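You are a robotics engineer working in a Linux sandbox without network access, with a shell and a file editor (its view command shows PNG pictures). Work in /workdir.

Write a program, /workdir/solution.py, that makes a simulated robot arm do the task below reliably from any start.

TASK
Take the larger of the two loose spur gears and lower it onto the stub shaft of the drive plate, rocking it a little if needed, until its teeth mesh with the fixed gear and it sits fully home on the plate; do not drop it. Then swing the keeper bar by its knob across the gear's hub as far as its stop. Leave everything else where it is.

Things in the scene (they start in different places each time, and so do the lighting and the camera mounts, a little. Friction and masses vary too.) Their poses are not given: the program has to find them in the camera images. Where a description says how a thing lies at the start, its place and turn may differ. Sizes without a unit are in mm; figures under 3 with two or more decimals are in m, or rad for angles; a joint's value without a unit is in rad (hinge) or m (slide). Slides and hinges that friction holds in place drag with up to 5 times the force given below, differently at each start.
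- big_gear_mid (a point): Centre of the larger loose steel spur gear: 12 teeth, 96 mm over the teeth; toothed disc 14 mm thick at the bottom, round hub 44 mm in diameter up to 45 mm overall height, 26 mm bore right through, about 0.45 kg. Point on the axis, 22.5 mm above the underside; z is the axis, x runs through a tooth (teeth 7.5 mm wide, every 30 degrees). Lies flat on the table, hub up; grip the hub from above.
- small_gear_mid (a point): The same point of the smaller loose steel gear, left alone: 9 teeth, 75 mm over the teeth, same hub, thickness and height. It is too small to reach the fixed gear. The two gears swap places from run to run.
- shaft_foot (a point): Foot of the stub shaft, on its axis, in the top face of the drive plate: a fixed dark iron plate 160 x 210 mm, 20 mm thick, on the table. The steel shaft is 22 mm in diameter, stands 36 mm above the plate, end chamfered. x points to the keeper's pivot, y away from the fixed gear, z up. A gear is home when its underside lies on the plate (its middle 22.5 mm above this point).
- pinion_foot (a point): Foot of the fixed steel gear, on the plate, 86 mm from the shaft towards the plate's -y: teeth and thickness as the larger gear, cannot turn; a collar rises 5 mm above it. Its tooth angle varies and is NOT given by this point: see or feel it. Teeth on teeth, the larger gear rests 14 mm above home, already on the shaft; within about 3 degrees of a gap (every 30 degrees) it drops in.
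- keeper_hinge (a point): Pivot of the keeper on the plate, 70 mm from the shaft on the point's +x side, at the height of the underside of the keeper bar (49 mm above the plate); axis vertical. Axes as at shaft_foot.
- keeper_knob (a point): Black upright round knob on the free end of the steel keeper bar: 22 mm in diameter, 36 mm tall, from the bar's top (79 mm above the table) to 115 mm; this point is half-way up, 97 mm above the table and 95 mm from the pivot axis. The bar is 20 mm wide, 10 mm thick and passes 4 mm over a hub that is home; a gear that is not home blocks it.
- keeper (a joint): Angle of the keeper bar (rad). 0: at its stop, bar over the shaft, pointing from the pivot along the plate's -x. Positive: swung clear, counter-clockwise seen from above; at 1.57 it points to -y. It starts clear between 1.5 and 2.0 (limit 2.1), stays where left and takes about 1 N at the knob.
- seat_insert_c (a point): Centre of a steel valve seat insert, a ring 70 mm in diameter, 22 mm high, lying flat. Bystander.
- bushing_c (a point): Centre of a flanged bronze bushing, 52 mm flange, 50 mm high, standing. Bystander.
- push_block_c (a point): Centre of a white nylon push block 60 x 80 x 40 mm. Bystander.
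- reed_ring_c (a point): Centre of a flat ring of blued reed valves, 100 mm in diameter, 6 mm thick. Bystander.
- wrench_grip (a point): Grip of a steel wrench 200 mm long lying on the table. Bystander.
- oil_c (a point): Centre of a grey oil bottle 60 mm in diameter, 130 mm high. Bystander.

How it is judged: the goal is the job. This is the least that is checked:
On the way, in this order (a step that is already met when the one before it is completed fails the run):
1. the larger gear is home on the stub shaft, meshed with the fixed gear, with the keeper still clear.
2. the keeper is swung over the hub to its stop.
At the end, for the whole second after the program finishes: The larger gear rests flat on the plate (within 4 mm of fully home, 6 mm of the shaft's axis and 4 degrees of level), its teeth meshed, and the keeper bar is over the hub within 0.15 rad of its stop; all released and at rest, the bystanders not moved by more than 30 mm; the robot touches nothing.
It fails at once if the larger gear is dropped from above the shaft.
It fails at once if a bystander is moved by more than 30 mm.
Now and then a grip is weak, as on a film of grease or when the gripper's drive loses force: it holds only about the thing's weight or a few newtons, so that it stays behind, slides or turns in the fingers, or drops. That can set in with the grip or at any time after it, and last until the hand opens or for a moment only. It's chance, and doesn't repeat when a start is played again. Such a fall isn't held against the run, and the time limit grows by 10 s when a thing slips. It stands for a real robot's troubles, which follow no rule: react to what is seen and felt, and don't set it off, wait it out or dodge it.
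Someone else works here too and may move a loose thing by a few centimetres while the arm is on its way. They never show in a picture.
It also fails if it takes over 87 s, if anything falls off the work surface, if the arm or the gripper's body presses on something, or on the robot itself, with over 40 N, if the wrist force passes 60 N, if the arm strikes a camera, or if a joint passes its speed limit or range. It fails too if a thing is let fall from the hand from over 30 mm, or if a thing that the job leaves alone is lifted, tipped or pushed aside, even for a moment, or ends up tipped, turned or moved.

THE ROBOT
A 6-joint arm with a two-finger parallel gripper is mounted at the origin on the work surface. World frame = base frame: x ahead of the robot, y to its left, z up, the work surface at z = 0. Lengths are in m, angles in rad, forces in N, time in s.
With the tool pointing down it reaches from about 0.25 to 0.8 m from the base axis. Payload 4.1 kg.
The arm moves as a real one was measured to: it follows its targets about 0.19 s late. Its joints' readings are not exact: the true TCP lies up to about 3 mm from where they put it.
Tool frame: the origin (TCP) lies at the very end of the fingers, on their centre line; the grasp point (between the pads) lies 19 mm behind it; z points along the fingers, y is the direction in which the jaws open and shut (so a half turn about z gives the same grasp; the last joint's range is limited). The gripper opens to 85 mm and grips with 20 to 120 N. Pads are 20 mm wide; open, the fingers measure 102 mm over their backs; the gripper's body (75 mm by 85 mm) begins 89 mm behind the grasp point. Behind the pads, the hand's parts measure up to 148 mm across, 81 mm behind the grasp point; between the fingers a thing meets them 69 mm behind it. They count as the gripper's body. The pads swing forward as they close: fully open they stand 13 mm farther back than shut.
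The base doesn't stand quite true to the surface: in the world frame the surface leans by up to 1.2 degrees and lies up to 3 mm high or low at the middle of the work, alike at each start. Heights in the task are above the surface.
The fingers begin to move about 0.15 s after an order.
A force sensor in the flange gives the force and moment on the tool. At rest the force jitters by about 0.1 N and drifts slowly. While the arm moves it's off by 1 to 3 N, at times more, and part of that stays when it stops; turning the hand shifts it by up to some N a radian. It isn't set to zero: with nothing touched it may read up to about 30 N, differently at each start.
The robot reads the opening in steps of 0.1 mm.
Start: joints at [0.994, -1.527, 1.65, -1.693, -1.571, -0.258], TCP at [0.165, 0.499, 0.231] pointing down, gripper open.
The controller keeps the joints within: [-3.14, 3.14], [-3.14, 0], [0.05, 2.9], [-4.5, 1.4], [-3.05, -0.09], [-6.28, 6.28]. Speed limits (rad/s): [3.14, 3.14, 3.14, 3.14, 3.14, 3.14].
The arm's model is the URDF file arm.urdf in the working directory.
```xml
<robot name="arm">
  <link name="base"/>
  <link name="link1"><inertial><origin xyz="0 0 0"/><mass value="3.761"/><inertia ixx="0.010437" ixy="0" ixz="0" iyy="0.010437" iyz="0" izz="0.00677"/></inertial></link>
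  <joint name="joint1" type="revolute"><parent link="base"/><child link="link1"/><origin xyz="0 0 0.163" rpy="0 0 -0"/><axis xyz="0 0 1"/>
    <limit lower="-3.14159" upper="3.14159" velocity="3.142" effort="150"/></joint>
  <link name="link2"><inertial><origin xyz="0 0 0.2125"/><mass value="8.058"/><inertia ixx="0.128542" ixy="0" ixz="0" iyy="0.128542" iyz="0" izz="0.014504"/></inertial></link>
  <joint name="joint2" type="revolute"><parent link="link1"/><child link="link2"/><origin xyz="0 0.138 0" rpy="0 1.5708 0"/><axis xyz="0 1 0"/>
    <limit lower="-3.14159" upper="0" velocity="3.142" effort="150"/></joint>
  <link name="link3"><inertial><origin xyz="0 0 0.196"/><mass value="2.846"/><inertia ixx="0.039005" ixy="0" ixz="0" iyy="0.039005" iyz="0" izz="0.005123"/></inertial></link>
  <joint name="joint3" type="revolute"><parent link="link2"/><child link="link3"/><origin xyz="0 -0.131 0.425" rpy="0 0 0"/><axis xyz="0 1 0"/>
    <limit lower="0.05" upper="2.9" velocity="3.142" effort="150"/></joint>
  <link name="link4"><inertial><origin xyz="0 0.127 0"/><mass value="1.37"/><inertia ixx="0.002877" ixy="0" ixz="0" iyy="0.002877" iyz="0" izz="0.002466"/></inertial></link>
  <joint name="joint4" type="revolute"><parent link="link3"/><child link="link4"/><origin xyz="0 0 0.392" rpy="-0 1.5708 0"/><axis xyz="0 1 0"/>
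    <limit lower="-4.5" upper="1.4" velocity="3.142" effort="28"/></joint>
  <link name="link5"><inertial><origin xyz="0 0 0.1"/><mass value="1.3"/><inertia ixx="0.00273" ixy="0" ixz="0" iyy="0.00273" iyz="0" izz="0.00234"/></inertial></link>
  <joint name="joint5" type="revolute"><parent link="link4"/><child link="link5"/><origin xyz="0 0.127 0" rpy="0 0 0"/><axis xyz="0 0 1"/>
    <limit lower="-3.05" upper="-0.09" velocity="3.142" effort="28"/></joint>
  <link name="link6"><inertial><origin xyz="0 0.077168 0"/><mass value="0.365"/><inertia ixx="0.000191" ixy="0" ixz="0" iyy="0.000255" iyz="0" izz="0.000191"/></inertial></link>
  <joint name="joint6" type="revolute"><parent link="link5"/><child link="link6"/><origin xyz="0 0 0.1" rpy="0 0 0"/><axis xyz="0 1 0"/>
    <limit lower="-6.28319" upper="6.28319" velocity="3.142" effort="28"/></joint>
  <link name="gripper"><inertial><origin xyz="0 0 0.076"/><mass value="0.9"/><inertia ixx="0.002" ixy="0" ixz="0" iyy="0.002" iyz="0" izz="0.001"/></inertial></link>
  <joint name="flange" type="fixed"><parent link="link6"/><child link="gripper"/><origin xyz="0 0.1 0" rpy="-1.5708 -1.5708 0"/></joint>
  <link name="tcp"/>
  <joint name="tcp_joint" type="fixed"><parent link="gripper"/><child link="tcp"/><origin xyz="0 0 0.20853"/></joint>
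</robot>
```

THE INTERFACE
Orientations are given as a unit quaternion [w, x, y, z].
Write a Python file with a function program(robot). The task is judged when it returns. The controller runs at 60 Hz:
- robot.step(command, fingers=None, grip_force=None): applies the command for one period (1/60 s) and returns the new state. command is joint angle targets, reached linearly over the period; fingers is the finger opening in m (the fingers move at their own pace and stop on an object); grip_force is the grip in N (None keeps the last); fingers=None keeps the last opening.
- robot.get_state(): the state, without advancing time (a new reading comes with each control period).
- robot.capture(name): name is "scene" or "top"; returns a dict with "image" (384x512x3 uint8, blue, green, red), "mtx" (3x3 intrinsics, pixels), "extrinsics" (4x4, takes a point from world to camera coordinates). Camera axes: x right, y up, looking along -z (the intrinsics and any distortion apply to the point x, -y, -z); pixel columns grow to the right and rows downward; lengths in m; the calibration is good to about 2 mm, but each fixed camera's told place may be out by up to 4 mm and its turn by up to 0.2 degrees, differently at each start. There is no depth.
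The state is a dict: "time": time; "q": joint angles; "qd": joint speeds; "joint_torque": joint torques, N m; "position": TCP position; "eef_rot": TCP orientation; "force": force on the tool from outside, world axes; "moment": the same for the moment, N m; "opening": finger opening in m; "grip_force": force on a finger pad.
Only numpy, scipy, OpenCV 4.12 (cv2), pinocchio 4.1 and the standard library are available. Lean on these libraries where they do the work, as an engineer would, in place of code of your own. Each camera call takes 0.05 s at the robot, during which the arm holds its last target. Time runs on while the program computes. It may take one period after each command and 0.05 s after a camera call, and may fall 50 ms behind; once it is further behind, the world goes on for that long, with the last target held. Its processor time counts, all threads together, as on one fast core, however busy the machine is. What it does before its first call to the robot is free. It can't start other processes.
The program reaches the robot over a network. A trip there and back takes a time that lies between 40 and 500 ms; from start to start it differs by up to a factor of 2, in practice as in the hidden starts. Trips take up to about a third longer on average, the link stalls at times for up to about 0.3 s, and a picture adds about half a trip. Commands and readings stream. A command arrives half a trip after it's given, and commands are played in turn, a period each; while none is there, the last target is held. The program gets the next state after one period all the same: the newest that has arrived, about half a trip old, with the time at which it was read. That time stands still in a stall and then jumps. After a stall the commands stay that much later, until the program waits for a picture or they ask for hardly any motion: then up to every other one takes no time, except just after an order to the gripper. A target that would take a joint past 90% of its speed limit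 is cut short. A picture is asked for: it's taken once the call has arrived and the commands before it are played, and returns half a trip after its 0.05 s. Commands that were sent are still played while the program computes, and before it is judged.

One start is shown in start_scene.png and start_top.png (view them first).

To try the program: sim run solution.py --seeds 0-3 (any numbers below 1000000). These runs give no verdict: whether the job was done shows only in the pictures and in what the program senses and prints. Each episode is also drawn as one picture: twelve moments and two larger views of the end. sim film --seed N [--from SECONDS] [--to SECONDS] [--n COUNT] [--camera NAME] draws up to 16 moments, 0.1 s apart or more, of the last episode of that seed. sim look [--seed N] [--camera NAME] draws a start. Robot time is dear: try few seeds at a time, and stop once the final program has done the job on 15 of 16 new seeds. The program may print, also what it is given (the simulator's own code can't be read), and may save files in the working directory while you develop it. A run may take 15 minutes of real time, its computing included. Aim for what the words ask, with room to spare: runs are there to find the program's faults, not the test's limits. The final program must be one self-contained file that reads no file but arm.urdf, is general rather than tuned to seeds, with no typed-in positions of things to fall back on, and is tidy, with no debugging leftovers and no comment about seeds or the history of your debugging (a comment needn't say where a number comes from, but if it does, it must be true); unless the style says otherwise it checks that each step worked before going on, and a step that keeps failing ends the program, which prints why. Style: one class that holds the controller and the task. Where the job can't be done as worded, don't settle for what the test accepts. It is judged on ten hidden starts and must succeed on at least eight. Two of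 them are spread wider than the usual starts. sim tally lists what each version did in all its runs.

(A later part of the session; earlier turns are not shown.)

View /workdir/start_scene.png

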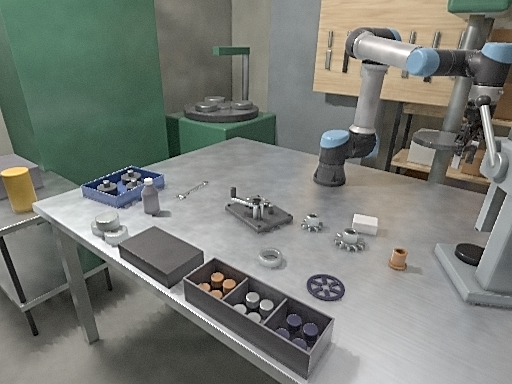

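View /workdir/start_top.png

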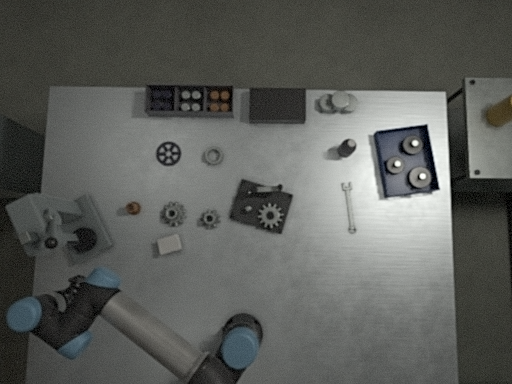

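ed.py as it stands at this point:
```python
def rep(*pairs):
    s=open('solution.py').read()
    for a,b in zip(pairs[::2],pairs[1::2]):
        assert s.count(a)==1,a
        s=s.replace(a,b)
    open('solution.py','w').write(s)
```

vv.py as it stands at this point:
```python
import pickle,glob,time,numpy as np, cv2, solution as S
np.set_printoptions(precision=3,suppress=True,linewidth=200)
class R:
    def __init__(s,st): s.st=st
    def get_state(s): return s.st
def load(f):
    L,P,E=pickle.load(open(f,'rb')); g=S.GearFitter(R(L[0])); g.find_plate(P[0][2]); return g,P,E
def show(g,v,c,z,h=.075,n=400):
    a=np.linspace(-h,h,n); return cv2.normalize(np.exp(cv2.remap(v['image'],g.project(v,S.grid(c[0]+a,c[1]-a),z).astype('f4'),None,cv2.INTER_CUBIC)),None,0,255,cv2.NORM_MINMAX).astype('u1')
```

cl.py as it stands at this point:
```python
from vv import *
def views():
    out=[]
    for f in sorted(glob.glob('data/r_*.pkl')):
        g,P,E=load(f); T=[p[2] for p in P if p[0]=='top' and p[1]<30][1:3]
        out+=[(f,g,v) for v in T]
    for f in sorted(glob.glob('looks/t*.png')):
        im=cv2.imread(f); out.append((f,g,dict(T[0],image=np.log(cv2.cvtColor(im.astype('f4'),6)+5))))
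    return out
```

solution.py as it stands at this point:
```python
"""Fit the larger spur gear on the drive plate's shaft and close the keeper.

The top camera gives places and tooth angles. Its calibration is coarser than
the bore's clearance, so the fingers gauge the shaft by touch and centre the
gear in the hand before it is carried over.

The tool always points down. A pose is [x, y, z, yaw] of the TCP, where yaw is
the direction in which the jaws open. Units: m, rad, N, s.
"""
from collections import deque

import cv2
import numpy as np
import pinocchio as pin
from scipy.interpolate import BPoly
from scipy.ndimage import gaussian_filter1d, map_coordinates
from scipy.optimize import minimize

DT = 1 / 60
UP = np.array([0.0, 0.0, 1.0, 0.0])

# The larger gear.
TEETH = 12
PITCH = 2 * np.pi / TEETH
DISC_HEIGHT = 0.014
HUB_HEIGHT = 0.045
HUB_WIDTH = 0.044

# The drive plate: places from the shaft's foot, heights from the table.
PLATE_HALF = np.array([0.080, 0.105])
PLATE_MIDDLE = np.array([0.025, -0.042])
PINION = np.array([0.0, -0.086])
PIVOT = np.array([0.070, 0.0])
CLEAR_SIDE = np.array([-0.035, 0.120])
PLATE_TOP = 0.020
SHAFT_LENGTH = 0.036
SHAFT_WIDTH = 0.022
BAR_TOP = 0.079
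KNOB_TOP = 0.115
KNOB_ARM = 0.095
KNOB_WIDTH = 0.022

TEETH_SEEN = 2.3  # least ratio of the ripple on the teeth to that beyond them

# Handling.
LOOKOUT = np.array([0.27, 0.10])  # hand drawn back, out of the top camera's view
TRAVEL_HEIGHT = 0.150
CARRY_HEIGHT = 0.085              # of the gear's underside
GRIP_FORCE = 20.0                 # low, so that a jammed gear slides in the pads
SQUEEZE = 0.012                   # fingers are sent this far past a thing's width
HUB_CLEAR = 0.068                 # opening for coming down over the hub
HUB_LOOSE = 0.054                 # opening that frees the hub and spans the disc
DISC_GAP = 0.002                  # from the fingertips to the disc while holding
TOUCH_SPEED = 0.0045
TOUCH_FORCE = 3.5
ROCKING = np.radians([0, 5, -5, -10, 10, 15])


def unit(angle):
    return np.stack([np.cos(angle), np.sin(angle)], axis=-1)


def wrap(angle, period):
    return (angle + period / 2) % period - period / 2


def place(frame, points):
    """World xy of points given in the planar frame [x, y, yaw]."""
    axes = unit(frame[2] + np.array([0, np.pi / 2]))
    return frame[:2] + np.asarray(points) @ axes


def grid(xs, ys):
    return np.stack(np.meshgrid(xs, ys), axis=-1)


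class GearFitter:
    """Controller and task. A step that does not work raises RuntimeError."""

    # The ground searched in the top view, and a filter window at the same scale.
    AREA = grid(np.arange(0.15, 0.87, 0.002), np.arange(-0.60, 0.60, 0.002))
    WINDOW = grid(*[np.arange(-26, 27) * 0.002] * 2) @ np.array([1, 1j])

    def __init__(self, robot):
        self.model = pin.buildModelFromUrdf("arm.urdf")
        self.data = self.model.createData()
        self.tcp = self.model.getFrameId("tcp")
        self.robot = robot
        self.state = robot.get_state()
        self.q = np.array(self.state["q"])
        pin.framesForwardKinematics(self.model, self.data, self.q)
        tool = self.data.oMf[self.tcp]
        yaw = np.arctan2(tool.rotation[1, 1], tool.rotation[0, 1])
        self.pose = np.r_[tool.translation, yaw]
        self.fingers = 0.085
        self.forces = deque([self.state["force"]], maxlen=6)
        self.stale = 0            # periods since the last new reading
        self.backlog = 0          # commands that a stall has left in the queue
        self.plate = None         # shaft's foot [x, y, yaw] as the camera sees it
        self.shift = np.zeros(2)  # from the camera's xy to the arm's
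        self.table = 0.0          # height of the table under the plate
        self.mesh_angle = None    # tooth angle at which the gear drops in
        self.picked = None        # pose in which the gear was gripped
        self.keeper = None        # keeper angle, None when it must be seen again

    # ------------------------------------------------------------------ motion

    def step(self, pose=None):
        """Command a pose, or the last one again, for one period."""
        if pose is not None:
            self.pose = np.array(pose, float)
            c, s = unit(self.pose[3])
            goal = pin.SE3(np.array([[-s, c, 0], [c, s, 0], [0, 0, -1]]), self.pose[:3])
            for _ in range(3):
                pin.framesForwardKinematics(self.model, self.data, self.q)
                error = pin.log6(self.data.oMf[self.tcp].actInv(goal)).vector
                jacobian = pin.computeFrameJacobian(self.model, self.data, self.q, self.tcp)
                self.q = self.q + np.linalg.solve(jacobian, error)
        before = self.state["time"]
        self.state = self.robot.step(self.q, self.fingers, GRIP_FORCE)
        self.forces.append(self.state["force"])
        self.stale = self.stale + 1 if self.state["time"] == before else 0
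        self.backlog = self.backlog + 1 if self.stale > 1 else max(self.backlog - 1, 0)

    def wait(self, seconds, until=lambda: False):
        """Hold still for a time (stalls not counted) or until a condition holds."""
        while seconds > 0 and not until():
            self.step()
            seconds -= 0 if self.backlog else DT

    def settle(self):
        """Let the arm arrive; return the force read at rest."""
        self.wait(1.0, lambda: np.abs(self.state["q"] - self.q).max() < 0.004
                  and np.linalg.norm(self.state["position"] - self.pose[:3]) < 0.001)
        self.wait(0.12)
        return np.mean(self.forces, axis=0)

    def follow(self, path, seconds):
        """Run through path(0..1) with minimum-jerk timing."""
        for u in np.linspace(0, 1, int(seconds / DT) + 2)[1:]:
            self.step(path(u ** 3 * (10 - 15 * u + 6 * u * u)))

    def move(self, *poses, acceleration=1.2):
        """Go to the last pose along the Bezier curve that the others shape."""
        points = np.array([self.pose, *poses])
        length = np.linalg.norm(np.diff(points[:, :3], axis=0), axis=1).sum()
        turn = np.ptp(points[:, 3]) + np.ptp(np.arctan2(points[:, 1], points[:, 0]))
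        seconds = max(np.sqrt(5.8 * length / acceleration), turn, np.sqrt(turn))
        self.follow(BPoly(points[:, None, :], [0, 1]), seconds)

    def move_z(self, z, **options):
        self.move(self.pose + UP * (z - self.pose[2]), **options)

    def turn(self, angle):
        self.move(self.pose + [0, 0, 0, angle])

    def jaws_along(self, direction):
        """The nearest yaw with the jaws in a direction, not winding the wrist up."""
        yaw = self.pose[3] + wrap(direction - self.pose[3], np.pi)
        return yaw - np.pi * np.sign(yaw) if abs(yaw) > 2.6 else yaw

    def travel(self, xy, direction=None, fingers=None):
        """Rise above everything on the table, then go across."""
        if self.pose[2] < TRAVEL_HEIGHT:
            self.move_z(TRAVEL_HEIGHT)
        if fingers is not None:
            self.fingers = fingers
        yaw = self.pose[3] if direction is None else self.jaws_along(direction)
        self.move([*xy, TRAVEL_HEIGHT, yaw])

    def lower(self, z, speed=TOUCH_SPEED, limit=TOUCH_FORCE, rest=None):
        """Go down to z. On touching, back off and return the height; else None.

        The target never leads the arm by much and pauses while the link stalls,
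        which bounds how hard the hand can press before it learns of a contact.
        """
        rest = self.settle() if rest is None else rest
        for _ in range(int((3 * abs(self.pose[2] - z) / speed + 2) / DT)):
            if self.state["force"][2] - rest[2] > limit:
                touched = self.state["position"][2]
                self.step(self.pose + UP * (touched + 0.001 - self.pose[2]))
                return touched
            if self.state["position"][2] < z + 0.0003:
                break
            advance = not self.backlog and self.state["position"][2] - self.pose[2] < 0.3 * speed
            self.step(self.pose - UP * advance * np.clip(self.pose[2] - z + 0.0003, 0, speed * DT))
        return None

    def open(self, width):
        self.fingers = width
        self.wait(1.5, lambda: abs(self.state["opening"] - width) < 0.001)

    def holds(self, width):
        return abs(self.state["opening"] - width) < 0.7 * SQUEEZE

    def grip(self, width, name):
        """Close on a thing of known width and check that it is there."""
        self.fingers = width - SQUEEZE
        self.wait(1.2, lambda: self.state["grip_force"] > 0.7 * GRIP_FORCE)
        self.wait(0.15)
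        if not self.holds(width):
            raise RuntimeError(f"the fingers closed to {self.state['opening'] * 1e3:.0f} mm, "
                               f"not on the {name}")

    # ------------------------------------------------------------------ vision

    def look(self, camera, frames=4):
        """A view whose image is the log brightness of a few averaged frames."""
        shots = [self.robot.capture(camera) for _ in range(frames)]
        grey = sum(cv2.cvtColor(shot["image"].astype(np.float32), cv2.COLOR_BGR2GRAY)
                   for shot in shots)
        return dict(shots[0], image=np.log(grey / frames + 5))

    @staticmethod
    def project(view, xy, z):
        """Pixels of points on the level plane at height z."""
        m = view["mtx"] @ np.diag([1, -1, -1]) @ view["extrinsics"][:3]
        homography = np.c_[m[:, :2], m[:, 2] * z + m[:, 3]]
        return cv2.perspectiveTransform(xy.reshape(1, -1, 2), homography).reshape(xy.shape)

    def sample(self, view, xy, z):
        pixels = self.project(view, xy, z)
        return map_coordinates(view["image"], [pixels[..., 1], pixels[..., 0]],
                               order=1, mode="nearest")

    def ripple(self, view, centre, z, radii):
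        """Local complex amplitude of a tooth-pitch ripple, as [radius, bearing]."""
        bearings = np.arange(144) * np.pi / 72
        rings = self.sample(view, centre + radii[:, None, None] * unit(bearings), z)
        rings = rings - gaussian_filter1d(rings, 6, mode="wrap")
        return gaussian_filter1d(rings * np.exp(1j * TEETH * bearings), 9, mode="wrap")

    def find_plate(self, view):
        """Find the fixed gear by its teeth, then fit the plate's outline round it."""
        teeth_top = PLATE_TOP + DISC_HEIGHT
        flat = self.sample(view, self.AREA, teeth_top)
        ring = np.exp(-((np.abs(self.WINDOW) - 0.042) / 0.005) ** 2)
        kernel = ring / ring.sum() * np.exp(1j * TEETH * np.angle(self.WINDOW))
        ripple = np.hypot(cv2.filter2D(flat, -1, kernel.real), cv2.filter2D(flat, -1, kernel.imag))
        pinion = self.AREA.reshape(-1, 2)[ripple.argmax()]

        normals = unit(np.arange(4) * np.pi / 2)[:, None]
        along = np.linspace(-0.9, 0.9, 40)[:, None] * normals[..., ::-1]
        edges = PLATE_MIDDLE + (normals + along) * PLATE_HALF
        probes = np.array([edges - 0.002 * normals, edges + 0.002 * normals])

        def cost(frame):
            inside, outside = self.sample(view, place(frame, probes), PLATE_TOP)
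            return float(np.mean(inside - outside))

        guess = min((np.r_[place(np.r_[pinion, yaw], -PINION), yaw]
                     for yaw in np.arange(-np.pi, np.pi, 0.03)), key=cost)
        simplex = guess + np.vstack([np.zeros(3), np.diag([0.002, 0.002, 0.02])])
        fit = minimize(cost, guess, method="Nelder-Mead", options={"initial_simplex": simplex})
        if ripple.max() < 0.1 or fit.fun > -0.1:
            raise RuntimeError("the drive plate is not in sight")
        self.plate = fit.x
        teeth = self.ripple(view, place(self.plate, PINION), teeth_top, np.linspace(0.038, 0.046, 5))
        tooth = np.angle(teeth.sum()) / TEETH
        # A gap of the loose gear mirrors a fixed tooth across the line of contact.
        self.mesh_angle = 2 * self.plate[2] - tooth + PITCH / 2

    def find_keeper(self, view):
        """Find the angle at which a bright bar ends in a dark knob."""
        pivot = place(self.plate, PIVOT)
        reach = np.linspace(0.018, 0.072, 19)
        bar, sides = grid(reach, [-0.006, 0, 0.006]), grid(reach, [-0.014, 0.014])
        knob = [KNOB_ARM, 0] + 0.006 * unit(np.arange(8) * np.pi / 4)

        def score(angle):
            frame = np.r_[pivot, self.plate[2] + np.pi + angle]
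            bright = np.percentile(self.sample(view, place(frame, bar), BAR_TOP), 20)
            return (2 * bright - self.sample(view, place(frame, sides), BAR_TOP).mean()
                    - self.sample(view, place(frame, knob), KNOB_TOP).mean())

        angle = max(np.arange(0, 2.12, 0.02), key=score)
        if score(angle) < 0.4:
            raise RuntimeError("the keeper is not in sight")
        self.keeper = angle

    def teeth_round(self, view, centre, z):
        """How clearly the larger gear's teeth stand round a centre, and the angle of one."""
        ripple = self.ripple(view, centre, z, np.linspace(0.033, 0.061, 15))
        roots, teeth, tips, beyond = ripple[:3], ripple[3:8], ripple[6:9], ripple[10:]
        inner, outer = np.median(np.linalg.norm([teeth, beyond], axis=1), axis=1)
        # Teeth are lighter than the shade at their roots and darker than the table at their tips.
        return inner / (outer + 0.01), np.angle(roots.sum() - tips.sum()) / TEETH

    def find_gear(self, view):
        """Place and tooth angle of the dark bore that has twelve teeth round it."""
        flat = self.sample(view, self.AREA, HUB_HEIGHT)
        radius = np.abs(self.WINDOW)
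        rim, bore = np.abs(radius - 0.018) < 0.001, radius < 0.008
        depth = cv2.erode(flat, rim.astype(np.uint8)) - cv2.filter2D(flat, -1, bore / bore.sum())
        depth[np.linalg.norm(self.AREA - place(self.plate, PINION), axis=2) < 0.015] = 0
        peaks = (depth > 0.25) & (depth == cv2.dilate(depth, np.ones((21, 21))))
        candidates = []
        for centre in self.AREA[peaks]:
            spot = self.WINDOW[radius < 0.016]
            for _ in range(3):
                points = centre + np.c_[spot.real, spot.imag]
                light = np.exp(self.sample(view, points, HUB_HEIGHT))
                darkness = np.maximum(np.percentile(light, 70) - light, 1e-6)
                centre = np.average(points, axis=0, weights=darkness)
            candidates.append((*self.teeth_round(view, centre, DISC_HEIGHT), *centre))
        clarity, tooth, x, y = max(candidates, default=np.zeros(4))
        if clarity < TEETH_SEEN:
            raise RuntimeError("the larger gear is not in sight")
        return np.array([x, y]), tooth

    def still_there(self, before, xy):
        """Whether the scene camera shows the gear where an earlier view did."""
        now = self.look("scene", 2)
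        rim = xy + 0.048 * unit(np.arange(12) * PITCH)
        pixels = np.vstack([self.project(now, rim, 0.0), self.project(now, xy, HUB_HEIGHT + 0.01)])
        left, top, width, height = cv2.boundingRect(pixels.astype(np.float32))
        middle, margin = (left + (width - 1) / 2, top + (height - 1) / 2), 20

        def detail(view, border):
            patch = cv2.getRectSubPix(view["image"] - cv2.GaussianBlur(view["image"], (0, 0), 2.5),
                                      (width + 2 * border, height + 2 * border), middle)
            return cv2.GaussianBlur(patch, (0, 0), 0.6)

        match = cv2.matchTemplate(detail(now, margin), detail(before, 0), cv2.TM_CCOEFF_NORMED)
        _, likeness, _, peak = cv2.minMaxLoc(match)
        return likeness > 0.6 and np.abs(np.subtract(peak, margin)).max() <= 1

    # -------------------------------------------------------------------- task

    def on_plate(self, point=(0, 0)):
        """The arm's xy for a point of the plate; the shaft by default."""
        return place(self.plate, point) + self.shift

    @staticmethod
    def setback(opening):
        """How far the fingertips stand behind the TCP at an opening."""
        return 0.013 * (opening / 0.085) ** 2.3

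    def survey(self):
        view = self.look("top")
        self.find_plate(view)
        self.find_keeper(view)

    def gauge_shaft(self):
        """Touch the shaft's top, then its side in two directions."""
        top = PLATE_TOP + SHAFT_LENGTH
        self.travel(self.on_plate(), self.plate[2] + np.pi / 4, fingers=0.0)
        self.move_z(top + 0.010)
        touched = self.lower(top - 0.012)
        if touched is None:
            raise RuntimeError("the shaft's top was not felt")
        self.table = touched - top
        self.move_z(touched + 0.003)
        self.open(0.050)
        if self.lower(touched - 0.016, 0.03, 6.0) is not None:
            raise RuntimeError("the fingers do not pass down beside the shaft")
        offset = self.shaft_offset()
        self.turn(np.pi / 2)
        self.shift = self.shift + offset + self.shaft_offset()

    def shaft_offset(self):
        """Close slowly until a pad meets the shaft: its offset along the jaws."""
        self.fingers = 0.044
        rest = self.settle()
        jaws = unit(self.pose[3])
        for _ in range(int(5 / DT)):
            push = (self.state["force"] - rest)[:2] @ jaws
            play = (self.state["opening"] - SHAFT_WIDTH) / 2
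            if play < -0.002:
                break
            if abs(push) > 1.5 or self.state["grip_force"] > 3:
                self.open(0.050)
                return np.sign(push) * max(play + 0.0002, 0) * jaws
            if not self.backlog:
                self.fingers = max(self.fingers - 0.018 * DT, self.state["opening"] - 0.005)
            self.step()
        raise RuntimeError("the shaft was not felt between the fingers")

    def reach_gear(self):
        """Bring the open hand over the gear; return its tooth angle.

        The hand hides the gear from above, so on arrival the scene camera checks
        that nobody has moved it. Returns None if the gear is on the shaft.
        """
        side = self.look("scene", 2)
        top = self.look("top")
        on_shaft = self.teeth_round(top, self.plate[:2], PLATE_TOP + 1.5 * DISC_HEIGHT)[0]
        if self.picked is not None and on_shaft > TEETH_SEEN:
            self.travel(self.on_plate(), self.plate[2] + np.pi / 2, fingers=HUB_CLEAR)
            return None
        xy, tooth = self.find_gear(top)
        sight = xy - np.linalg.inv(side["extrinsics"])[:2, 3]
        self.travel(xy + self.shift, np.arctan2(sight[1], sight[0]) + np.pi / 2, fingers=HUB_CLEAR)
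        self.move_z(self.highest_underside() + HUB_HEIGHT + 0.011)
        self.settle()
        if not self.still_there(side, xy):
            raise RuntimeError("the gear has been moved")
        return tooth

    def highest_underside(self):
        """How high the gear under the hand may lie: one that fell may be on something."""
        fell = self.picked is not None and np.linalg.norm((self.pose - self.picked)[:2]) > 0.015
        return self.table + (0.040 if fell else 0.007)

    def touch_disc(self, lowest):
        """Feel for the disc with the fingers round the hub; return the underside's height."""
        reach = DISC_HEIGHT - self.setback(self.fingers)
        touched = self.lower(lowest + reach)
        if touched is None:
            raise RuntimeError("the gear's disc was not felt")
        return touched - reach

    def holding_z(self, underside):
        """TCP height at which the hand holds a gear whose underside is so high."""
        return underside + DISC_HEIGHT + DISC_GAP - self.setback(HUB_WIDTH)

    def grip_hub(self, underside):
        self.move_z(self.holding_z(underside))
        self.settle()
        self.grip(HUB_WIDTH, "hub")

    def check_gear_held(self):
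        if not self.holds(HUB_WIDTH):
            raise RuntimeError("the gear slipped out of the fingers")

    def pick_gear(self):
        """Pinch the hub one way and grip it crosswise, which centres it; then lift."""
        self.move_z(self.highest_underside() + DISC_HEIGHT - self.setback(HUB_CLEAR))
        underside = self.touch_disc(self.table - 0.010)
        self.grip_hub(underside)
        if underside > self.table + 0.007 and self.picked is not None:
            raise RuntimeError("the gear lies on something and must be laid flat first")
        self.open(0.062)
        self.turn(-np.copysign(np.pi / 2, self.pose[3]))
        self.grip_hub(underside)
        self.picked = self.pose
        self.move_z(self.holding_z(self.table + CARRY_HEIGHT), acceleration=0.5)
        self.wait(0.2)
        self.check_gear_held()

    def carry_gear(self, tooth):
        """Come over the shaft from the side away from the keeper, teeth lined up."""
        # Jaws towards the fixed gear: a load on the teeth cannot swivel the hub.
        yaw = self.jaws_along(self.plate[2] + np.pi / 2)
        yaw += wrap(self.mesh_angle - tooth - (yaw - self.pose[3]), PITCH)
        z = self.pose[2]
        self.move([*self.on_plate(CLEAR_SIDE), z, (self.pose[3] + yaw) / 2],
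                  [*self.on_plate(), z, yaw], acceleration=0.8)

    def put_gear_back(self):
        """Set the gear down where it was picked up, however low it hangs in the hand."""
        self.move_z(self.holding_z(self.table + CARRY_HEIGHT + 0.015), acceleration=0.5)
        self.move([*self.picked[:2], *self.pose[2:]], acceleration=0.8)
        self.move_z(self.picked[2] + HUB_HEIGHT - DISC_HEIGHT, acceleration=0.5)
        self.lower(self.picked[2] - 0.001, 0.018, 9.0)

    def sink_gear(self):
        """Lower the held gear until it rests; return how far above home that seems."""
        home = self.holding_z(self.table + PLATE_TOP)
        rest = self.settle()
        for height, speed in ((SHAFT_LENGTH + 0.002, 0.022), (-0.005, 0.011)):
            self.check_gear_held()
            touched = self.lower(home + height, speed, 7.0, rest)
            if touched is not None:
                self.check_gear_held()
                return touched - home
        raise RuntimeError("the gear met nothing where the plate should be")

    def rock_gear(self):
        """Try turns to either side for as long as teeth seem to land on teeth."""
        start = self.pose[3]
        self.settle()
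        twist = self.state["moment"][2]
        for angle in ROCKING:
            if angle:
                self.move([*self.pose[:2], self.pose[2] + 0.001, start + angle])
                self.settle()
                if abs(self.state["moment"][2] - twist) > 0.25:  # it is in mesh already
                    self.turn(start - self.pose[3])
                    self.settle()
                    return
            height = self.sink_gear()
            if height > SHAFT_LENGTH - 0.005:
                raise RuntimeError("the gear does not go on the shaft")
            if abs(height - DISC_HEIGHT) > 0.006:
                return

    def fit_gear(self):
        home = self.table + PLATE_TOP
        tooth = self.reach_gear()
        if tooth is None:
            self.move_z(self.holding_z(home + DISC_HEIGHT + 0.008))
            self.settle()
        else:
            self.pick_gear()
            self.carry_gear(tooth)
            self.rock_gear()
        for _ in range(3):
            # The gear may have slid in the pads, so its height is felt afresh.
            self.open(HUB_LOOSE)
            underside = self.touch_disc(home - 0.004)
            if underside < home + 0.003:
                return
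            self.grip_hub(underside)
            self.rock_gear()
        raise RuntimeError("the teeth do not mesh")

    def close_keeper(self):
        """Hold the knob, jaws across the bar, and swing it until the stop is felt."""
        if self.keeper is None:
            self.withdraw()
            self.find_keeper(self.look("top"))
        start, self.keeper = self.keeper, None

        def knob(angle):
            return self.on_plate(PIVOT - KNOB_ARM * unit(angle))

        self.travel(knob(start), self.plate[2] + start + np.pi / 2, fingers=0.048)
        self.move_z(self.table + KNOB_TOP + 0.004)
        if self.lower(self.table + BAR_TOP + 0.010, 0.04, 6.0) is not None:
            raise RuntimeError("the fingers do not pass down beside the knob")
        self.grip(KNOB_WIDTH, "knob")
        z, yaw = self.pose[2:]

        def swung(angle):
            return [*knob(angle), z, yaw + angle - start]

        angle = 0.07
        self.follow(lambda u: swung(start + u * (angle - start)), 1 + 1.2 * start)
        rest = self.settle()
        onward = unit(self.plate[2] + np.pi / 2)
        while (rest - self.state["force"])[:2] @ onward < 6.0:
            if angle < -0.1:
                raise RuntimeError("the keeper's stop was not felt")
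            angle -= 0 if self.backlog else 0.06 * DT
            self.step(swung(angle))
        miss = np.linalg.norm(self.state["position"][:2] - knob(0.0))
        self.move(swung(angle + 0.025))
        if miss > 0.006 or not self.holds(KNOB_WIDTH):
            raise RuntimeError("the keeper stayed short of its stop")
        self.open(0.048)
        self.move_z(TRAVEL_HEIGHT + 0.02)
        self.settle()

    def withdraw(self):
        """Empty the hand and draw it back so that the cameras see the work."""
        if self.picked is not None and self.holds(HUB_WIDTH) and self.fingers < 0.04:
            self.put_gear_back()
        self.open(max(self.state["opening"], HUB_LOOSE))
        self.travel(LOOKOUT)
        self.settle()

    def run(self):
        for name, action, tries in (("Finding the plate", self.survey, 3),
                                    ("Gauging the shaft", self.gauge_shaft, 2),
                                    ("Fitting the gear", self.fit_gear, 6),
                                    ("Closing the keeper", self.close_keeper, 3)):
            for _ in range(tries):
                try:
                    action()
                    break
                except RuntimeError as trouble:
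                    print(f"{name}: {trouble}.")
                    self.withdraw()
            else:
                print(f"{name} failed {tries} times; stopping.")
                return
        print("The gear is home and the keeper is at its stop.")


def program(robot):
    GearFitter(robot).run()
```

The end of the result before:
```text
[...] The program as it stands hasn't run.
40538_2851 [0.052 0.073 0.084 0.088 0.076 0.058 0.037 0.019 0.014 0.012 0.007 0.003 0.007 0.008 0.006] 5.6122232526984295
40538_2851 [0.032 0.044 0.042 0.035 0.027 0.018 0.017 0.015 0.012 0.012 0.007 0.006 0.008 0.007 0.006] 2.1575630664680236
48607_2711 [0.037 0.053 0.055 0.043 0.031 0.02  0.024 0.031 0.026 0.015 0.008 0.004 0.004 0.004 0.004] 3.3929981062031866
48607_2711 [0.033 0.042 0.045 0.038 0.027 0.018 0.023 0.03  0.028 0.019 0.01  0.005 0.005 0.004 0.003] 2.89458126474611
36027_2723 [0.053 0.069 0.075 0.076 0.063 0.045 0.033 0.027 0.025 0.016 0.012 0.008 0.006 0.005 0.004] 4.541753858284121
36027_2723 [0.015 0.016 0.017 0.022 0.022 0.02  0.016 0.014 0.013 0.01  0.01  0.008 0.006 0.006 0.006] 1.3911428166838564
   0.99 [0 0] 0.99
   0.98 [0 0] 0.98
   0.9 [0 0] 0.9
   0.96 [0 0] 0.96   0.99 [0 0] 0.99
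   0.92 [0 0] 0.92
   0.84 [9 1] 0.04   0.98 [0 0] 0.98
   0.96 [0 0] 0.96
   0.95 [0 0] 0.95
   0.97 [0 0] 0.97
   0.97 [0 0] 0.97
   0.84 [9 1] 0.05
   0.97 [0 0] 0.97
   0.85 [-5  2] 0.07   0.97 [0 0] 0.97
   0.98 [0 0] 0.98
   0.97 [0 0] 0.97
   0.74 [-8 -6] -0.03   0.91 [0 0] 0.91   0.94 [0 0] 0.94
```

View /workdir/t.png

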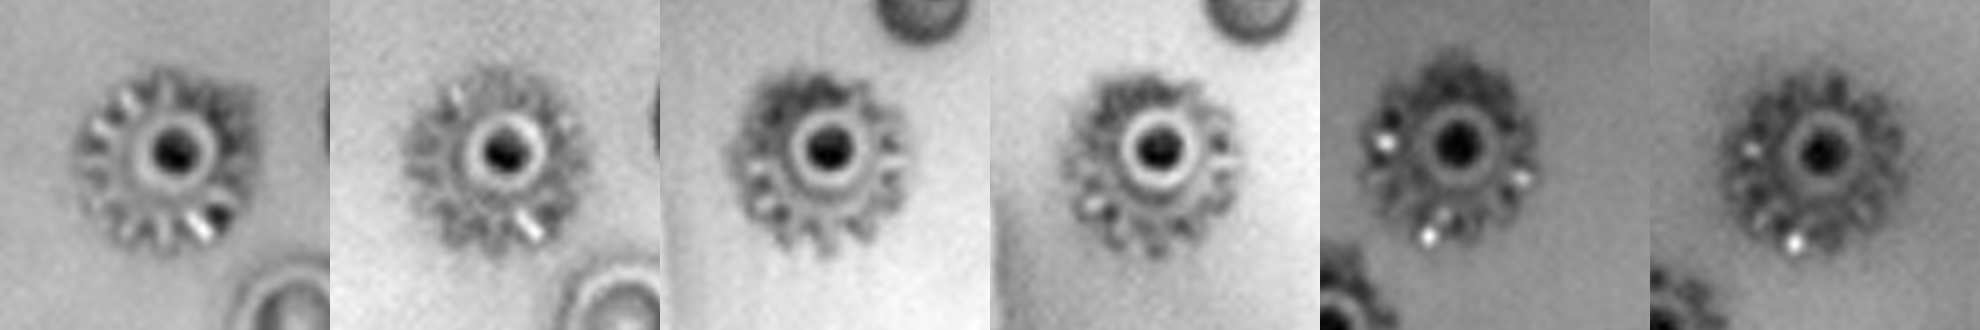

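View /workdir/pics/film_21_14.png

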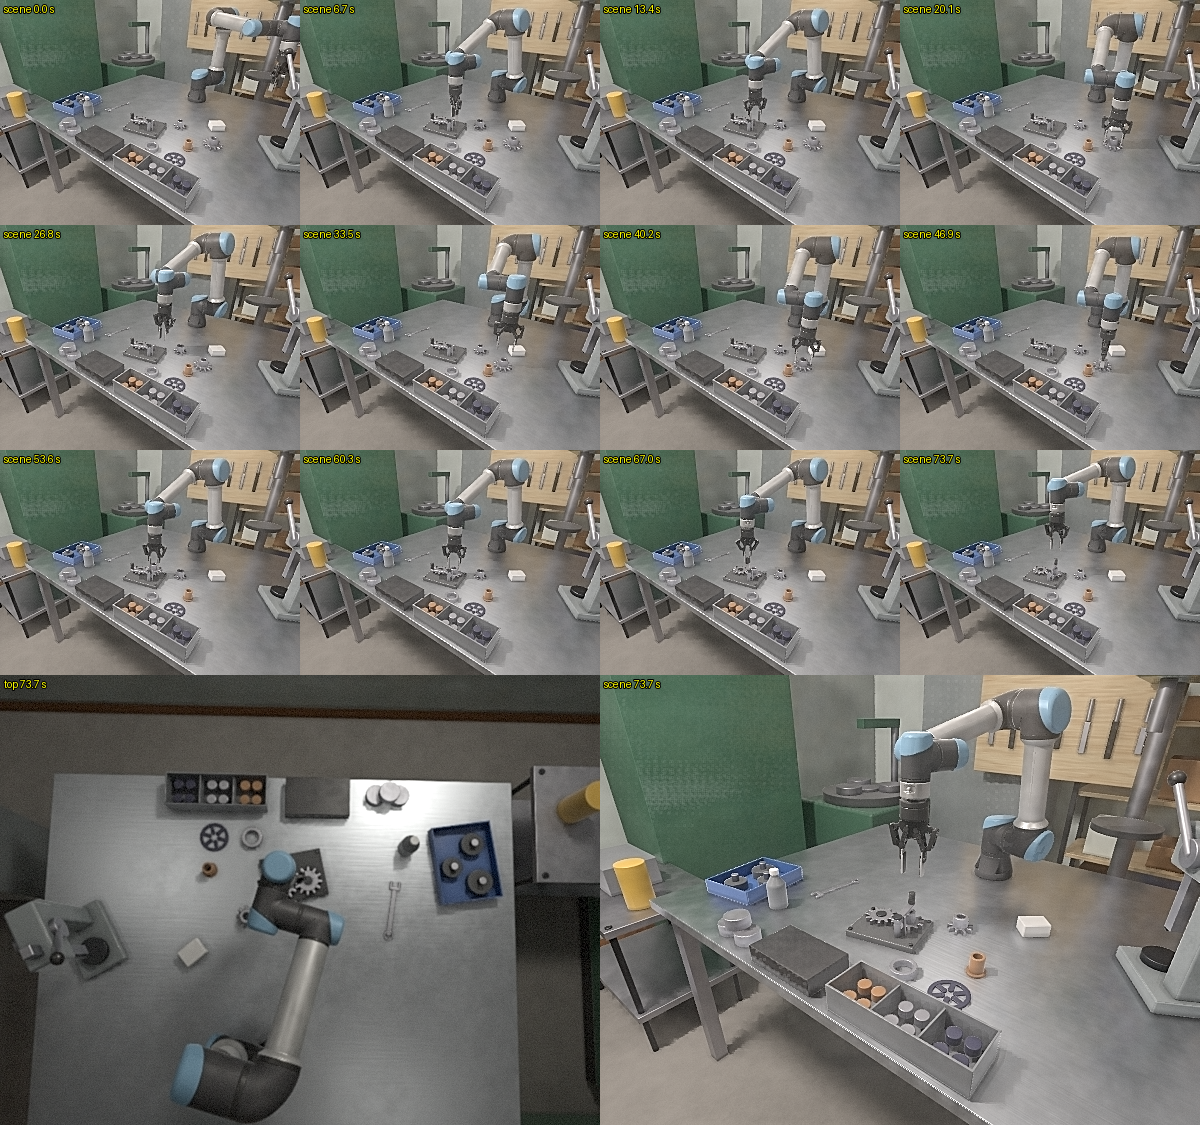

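```bash
cd /workdir; python3 - <<'E'
from ed import rep
s=open('solution.py').read()
def cut(a,b): return s[s.index(a):s.index(b)]
rep('''    def still_there(''','''    def plan_route(self, view, start):
        """Bezier control points from the gear to the shaft, over bare table if possible.

        The route ends on the side of the shaft that is away from the keeper.
        """
        flat = cv2.GaussianBlur(self.sample(view, self.AREA, PLATE_TOP), (0, 0), 1)
        clutter = np.hypot(*np.gradient(flat)) > 0.035
        clutter &= np.linalg.norm(self.AREA - start, axis=2) > 0.058
        room = cv2.distanceTransform((~clutter).astype(np.uint8), cv2.DIST_L2, 3) * CELL
        ending = place(self.plate, [CLEAR_SIDE, (0, 0)])

        def cost(via):
            path = BPoly(np.array([start, via, *ending])[:, None], [0, 1])(np.linspace(0, 1, 40))
            reach = np.linalg.norm(path, axis=1)
            cells = ((path[1:] - self.AREA[0, 0]) / CELL).T[::-1]
            overhang = np.clip(0.06 - map_coordinates(room, cells, order=1), 0, 0.03)
            awkward = np.abs(reach - np.clip(reach, 0.32, 0.72)).sum()
            return np.linalg.norm(np.diff(path, axis=0), axis=1) @ (1 + 300 * overhang) + 10 * awkward

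        vias = grid(start[0] + np.linspace(-0.39, 0.24, 22), np.linspace(start[1], ending[0, 1], 5))
        return np.array([min(vias.reshape(-1, 2), key=cost), *ending])

    def still_there(''',
'TEETH_SEEN = 2.3 ','# Vision.\nCELL = 0.002      # pixel size of the top view once it is laid flat\nTEETH_SEEN = 2.3 ',
'0.87, 0.002)','0.87, CELL)','0.60, 0.002)','0.60, CELL)','27) * 0.002','27) * CELL',
'''        sight = xy''','''        self.route = self.plan_route(top, xy) + self.shift
        sight = xy''',
'''        self.picked = None ''','''        self.route = None         # control points of the way to the shaft
        self.picked = None ''',
'Come over the shaft from the side away from the keeper, teeth lined up.','Bring the gear over the shaft with its teeth lined up to mesh.',
cut('        z = self.pose[2]\n','    def put_gear_back'),'''        yaws = np.linspace(self.pose[3], yaw, len(self.route) + 1)[1:]
        self.move(*([*xy, self.pose[2], angle] for xy, angle in zip(self.route, yaws)),
                  acceleration=0.8)

''',
'self.lower(lowest + reach)','self.lower(lowest + reach, 0.007)',
'self.lower(top - 0.012)','self.lower(top - 0.012, 0.0045)',
'TOUCH_SPEED = 0.0045\n','','speed=TOUCH_SPEED,','speed,')
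from vv import *
from scipy.interpolate import BPoly
tiles=[];seen=set();A=[]
for f in sorted(glob.glob('data/r_*'))[::-1]:
    if f.split('_')[1] in seen: continue
    seen.add(f.split('_')[1]); g,P,E=load(f); T=[p[2] for p in P if p[0]=='top']; v=T[1]
    S.TEETH_SEEN=2; c=g.find_gear(v)[0]; t=time.time(); r=g.plan_route(v,c); t=time.time()-t
    a=cv2.cvtColor(show(g,v,(.5,.1),.02,.38,400),8)
    for p in BPoly(np.array([c,*r])[:,None],[0,1])(np.linspace(0,1,12)): cv2.circle(a,tuple((200+(p-[.5,.1])*[1,-1]/.38*200).astype(int)),25,(0,0,255),1)
    tiles.append(a)
    for v in T:
        C=[]
        def tr(v,c,z):
            r=g.ripple(v,c,z,np.linspace(.033,.061,15)); C.append(np.median(np.linalg.norm([r[3:8],r[10:]],axis=1),axis=1)); return 9,0
        g.teeth_round=tr; g.find_gear(v); C=np.array(C); A.append([np.sort(C[:,0]/(C[:,1]+e))[-2:] for e in(.01,.005,.002)])
A=np.array(A); print(t,len(A),np.sort(A[:,:,0],0)[-3:],np.sort(A[:,:,1],0)[:3])
while len(tiles)%5: tiles.append(tiles[0]*0)
cv2.imwrite('t.png',np.vstack([np.hstack(tiles[i:i+5]) for i in range(0,len(tiles),5)]))
E
```

View /workdir/t.png

```text
0.0241549015045166 32 [[1.718 2.244 3.049]
 [1.744 2.297 3.1  ]
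 [1.893 2.751 3.777]] [[2.187 2.713 3.171]
 [2.778 3.413 3.956]
 [2.888 3.654 4.346]]
```

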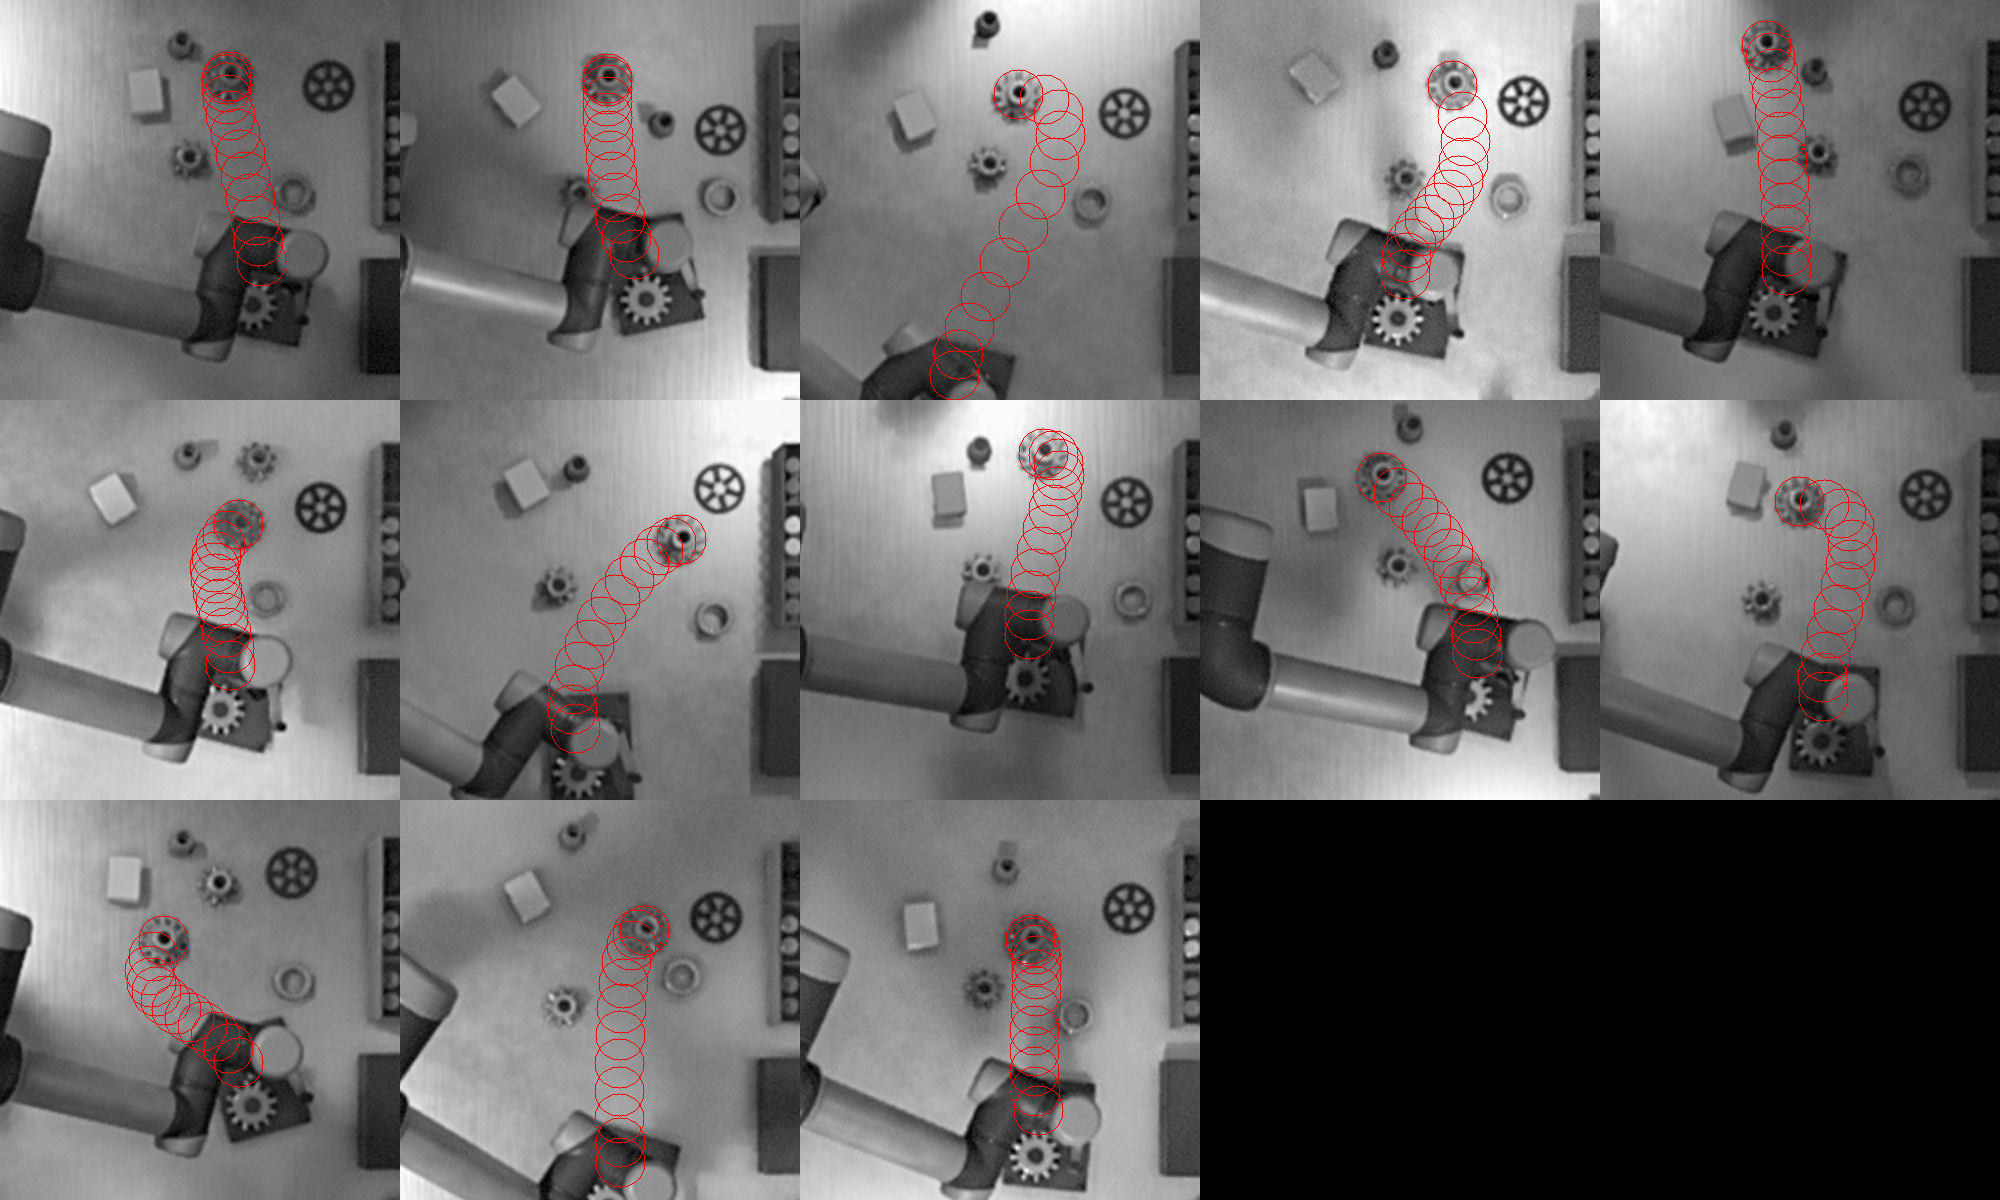

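```bash
cd /workdir; python3 - <<'E'
from cl import *
S.TEETH_SEEN=0; P=[];N=[]
for f,g,v in views():
    if 'looks' in f: g.find_plate(v)
    C=[]
    def tr(v,c,z):
        r=g.ripple(v,c,z,np.linspace(.033,.061,15)); i,o=np.median(np.linalg.norm([r[3:8],r[10:]],axis=1),axis=1)
        coh=abs(r[:3].mean()-r[6:9].mean())/(o+.01)
        if np.hypot(*c)<.82 and abs(c[1])<.53: C.append((i/(o+.01),coh,i/(o+.01)+coh,*c))
        return 9,0
    g.teeth_round=tr; g.find_gear(v); C.sort(reverse=True); P.append(C[0]); N+=C[1:]
P=np.array(P);N=np.array(N)
for k in range(3): print(P[P[:,k].argsort()[:4]],'\n',N[N[:,k].argsort()[-4:]],'\n')
E
```

```text
[[2.187 1.819 4.007 0.585 0.233]
 [2.515 1.298 3.813 0.396 0.127]
 [2.605 2.147 4.752 0.629 0.232]
 [2.611 1.649 4.261 0.433 0.179]] 
 [[ 1.612  0.371  1.983  0.611 -0.31 ]
 [ 1.617  0.563  2.18   0.814  0.093]
 [ 1.639  0.327  1.967  0.461  0.31 ]
 [ 1.812  0.434  2.247  0.458  0.061]] 

[[2.515 1.298 3.813 0.396 0.127]
 [5.005 1.509 6.514 0.426 0.091]
 [3.794 1.548 5.342 0.469 0.037]
 [3.252 1.615 4.867 0.452 0.054]] 
 [[0.281 1.133 1.415 0.466 0.41 ]
 [0.346 1.136 1.483 0.467 0.41 ]
 [0.944 1.251 2.195 0.434 0.16 ]
 [0.99  1.46  2.45  0.43  0.13 ]] 

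[[2.515 1.298 3.813 0.396 0.127]
 [2.187 1.819 4.007 0.585 0.233]
 [2.611 1.649 4.261 0.433 0.179]
 [2.605 2.147 4.752 0.629 0.232]] 
 [[ 1.812  0.434  2.247  0.458  0.061]
 [ 1.467  0.815  2.281  0.471 -0.119]
 [ 1.402  0.91   2.312  0.375  0.085]
 [ 0.99   1.46   2.45   0.43   0.13 ]]
```

```bash
cd /workdir; python3 - <<'E'
from ed import rep
rep('''        return inner / (outer + 0.01), np.angle(roots.sum() - tips.sum()) / TEETH''',
'''        regular = roots.mean() - tips.mean()
        return (inner + abs(regular)) / (outer + 0.01), np.angle(regular) / TEETH''',
'TEETH_SEEN = 2.3','TEETH_SEEN = 3.1',
'''        peaks = (depth''','''        depth[np.linalg.norm(self.AREA, axis=2) > REACH] = 0
        peaks = (depth''',
'TRAVEL_HEIGHT = ','REACH = 0.83\nTRAVEL_HEIGHT = ',
'''    def plan_route(self, view, start):''','''    def find_clutter(self, view):
        """Mark the ground wherever edges show that something lies there."""
        flat = cv2.GaussianBlur(self.sample(view, self.AREA, PLATE_TOP), (0, 0), 1)
        self.clutter = np.hypot(*np.gradient(flat)) > 0.03

    def plan_route(self, start):''',
'''        flat = cv2.GaussianBlur(self.sample(view, self.AREA, PLATE_TOP), (0, 0), 1)
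        clutter = np.hypot(*np.gradient(flat)) > 0.035
        clutter &= np.linalg.norm(self.AREA - start, axis=2) > 0.058
''','''        clutter = self.clutter & (np.linalg.norm(self.AREA - start, axis=2) > 0.058)
''',
'plan_route(top, xy)','plan_route(xy)',
'''        self.find_keeper(view)
''','''        self.find_keeper(view)
        self.find_clutter(view)
''',
'        self.route = None ','        self.clutter = None       # where in AREA things lie\n        self.route = None ',
'home + DISC_HEIGHT + 0.008','home + SHAFT_LENGTH + 0.006')
E
cat > inject.txt <<'E'
    once=set()
    def first(k):
        r=k not in once; once.add(k); return r
    cg,rg,fo=g.carry_gear,g.rock_gear,g.follow
    def carry(t):
        if first('c'):
            if MODE=='a': g.route=g.route+[.007,0]
            if MODE=='b': t+=.26
            if MODE=='c': g.route[-1]=g.on_plate((-.01,.08))
        cg(t)
    def rock():
        if MODE!='a' and first('r'):
            g.sink_gear(); g.open(.064); g.wait(.3); raise RuntimeError('injected')
        rg()
    def follow(p,T):
        if MODE=='b' and tag[-1]=='close_keeper' and T>2.7 and first('k'):
            fo(lambda u:p(.7*u),2); g.settle(); raise RuntimeError('injected')
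        fo(p,T)
    g.carry_gear,g.rock_gear,g.follow=carry,rock,follow
E
i=5; for m in a b c; do (cat solution.py; echo "MODE='$m'"; sed '/#INJECT/r inject.txt' addon.py) > inj.py; sim run inj.py --seeds $i; i=$((i+1)); done
```

```text
seed 5: ran (69.68 s, 0.15 s of it while the program computed)
  peaks (forces smoothed over 0.04 s; joint_speed as a share of its limit): {'wrist_N': 14.57, 'joint_speed': 0.62}
  printed:
    0.0 survey [ 0.6396 -0.0611 -0.1319  1.54  ]
    13.0 gauge_shaft [0.0025 0.0033 0.0027]
       clarity 5.9 [0.5002 0.0766]
    13.0 find_gear [0.5002 0.0766 0.0843]
    16.5 still_there True
    19.1 touch_disc -0.0011
    24.4 pick_gear None
    28.1 sink_gear 0.0368
    Fitting the gear: the gear does not go on the shaft.
       clarity 8.0 [0.5007 0.0788]
    36.0 find_gear [ 0.5007  0.0788 -0.1603]
    39.0 still_there True
    41.6 touch_disc -0.0012
    46.9 pick_gear None
    53.8 sink_gear 0.0013
    55.8 touch_disc 0.0208
    68.2 close_keeper None
    The gear is home and the keeper is at its stop.
    data/r_55283_3968.pkl
seed 5 drawn, picture: /workdir/pics/film_22_5.png
1 run
seed 6: ran (85.41 s, 0.17 s of it while the program computed)
  peaks (forces smoothed over 0.04 s; joint_speed as a share of its limit): {'wrist_N': 43.09, 'joint_speed': 0.7}
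  printed:
    0.0 survey [ 0.4316 -0.1833 -0.0706  1.8   ]
    14.2 gauge_shaft [0.0013 0.0042 0.0006]
       clarity 4.2 [ 0.5315 -0.005 ]
    14.2 find_gear [ 0.5315 -0.005  -0.2483]
    18.0 still_there True
    20.4 touch_disc 0.0013
    25.7 pick_gear None
    31.6 sink_gear 0.0151
    Fitting the gear: injected.
       clarity 6.2 [ 0.4316 -0.1833]
    43.1 touch_disc 0.0338
    46.9 sink_gear 0.0139
    49.7 sink_gear 0.0151
    52.7 sink_gear 0.0164
    55.6 sink_gear 0.0174
    59.3 sink_gear 0.0128
    60.7 sink_gear 0.0119
    63.7 touch_disc 0.0209
    71.4 close_keeper EXC
    Closing the keeper: injected.
    84.0 close_keeper None
    The gear is home and the keeper is at its stop.
    data/r_75451_4886.pkl
seed 6 drawn, picture: /workdir/pics/film_23_6.png
1 run
seed 7: stopped at 97.01 s: out of time (97.01 s, 0.05 s of it while the program computed)
  peaks (forces smoothed over 0.04 s; joint_speed as a share of its limit): {'wrist_N': 25.0, 'joint_speed': 0.68}
  printed:
    0.0 survey [ 0.4183 -0.094  -0.1555  1.9   ]
    14.0 gauge_shaft [0.0024 0.0047 0.0002]
       clarity 7.7 [0.551  0.0829]
       clarity 1.9 [0.5657 0.2656]
    14.0 find_gear [0.551  0.0829 0.028 ]
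    17.6 still_there True
    19.8 touch_disc 0.0019
    25.0 pick_gear None
    32.8 sink_gear 0.0009
    Fitting the gear: injected.
       clarity 3.3 [0.4257 0.0128]
       clarity 2.1 [0.5657 0.2657]
    35.6 find_gear [ 0.4257  0.0128 -0.0783]
    38.4 still_there True
    43.1 touch_disc 0.018
    44.5 pick_gear EXC
    Fitting the gear: the gear lies on something and must be laid flat first.
       clarity 7.8 [0.5479 0.0777]
       clarity 1.9 [0.5658 0.2657]
    51.5 find_gear [0.5479 0.0777 0.0476]
    54.4 still_there True
    56.8 touch_disc 0.0019
    62.2 pick_gear None
    64.8 sink_gear EXC
    Fitting the gear: the gear slipped out of the fingers.
       clarity 7.4 [0.5946 0.0607]
       clarity 1.9 [0.5658 0.2657]
    67.2 find_gear [ 0.5946  0.0607 -0.1698]
    70.1 still_there True
    77.1 touch_disc 0.0025
    82.3 pick_gear None
    89.9 sink_gear 0.0012
    91.4 touch_disc 0.0208
    97.0 close_keeper EXC
    data/r_57082_5574.pkl
seed 7 drawn, picture: /workdir/pics/film_24_7.png
1 run
```

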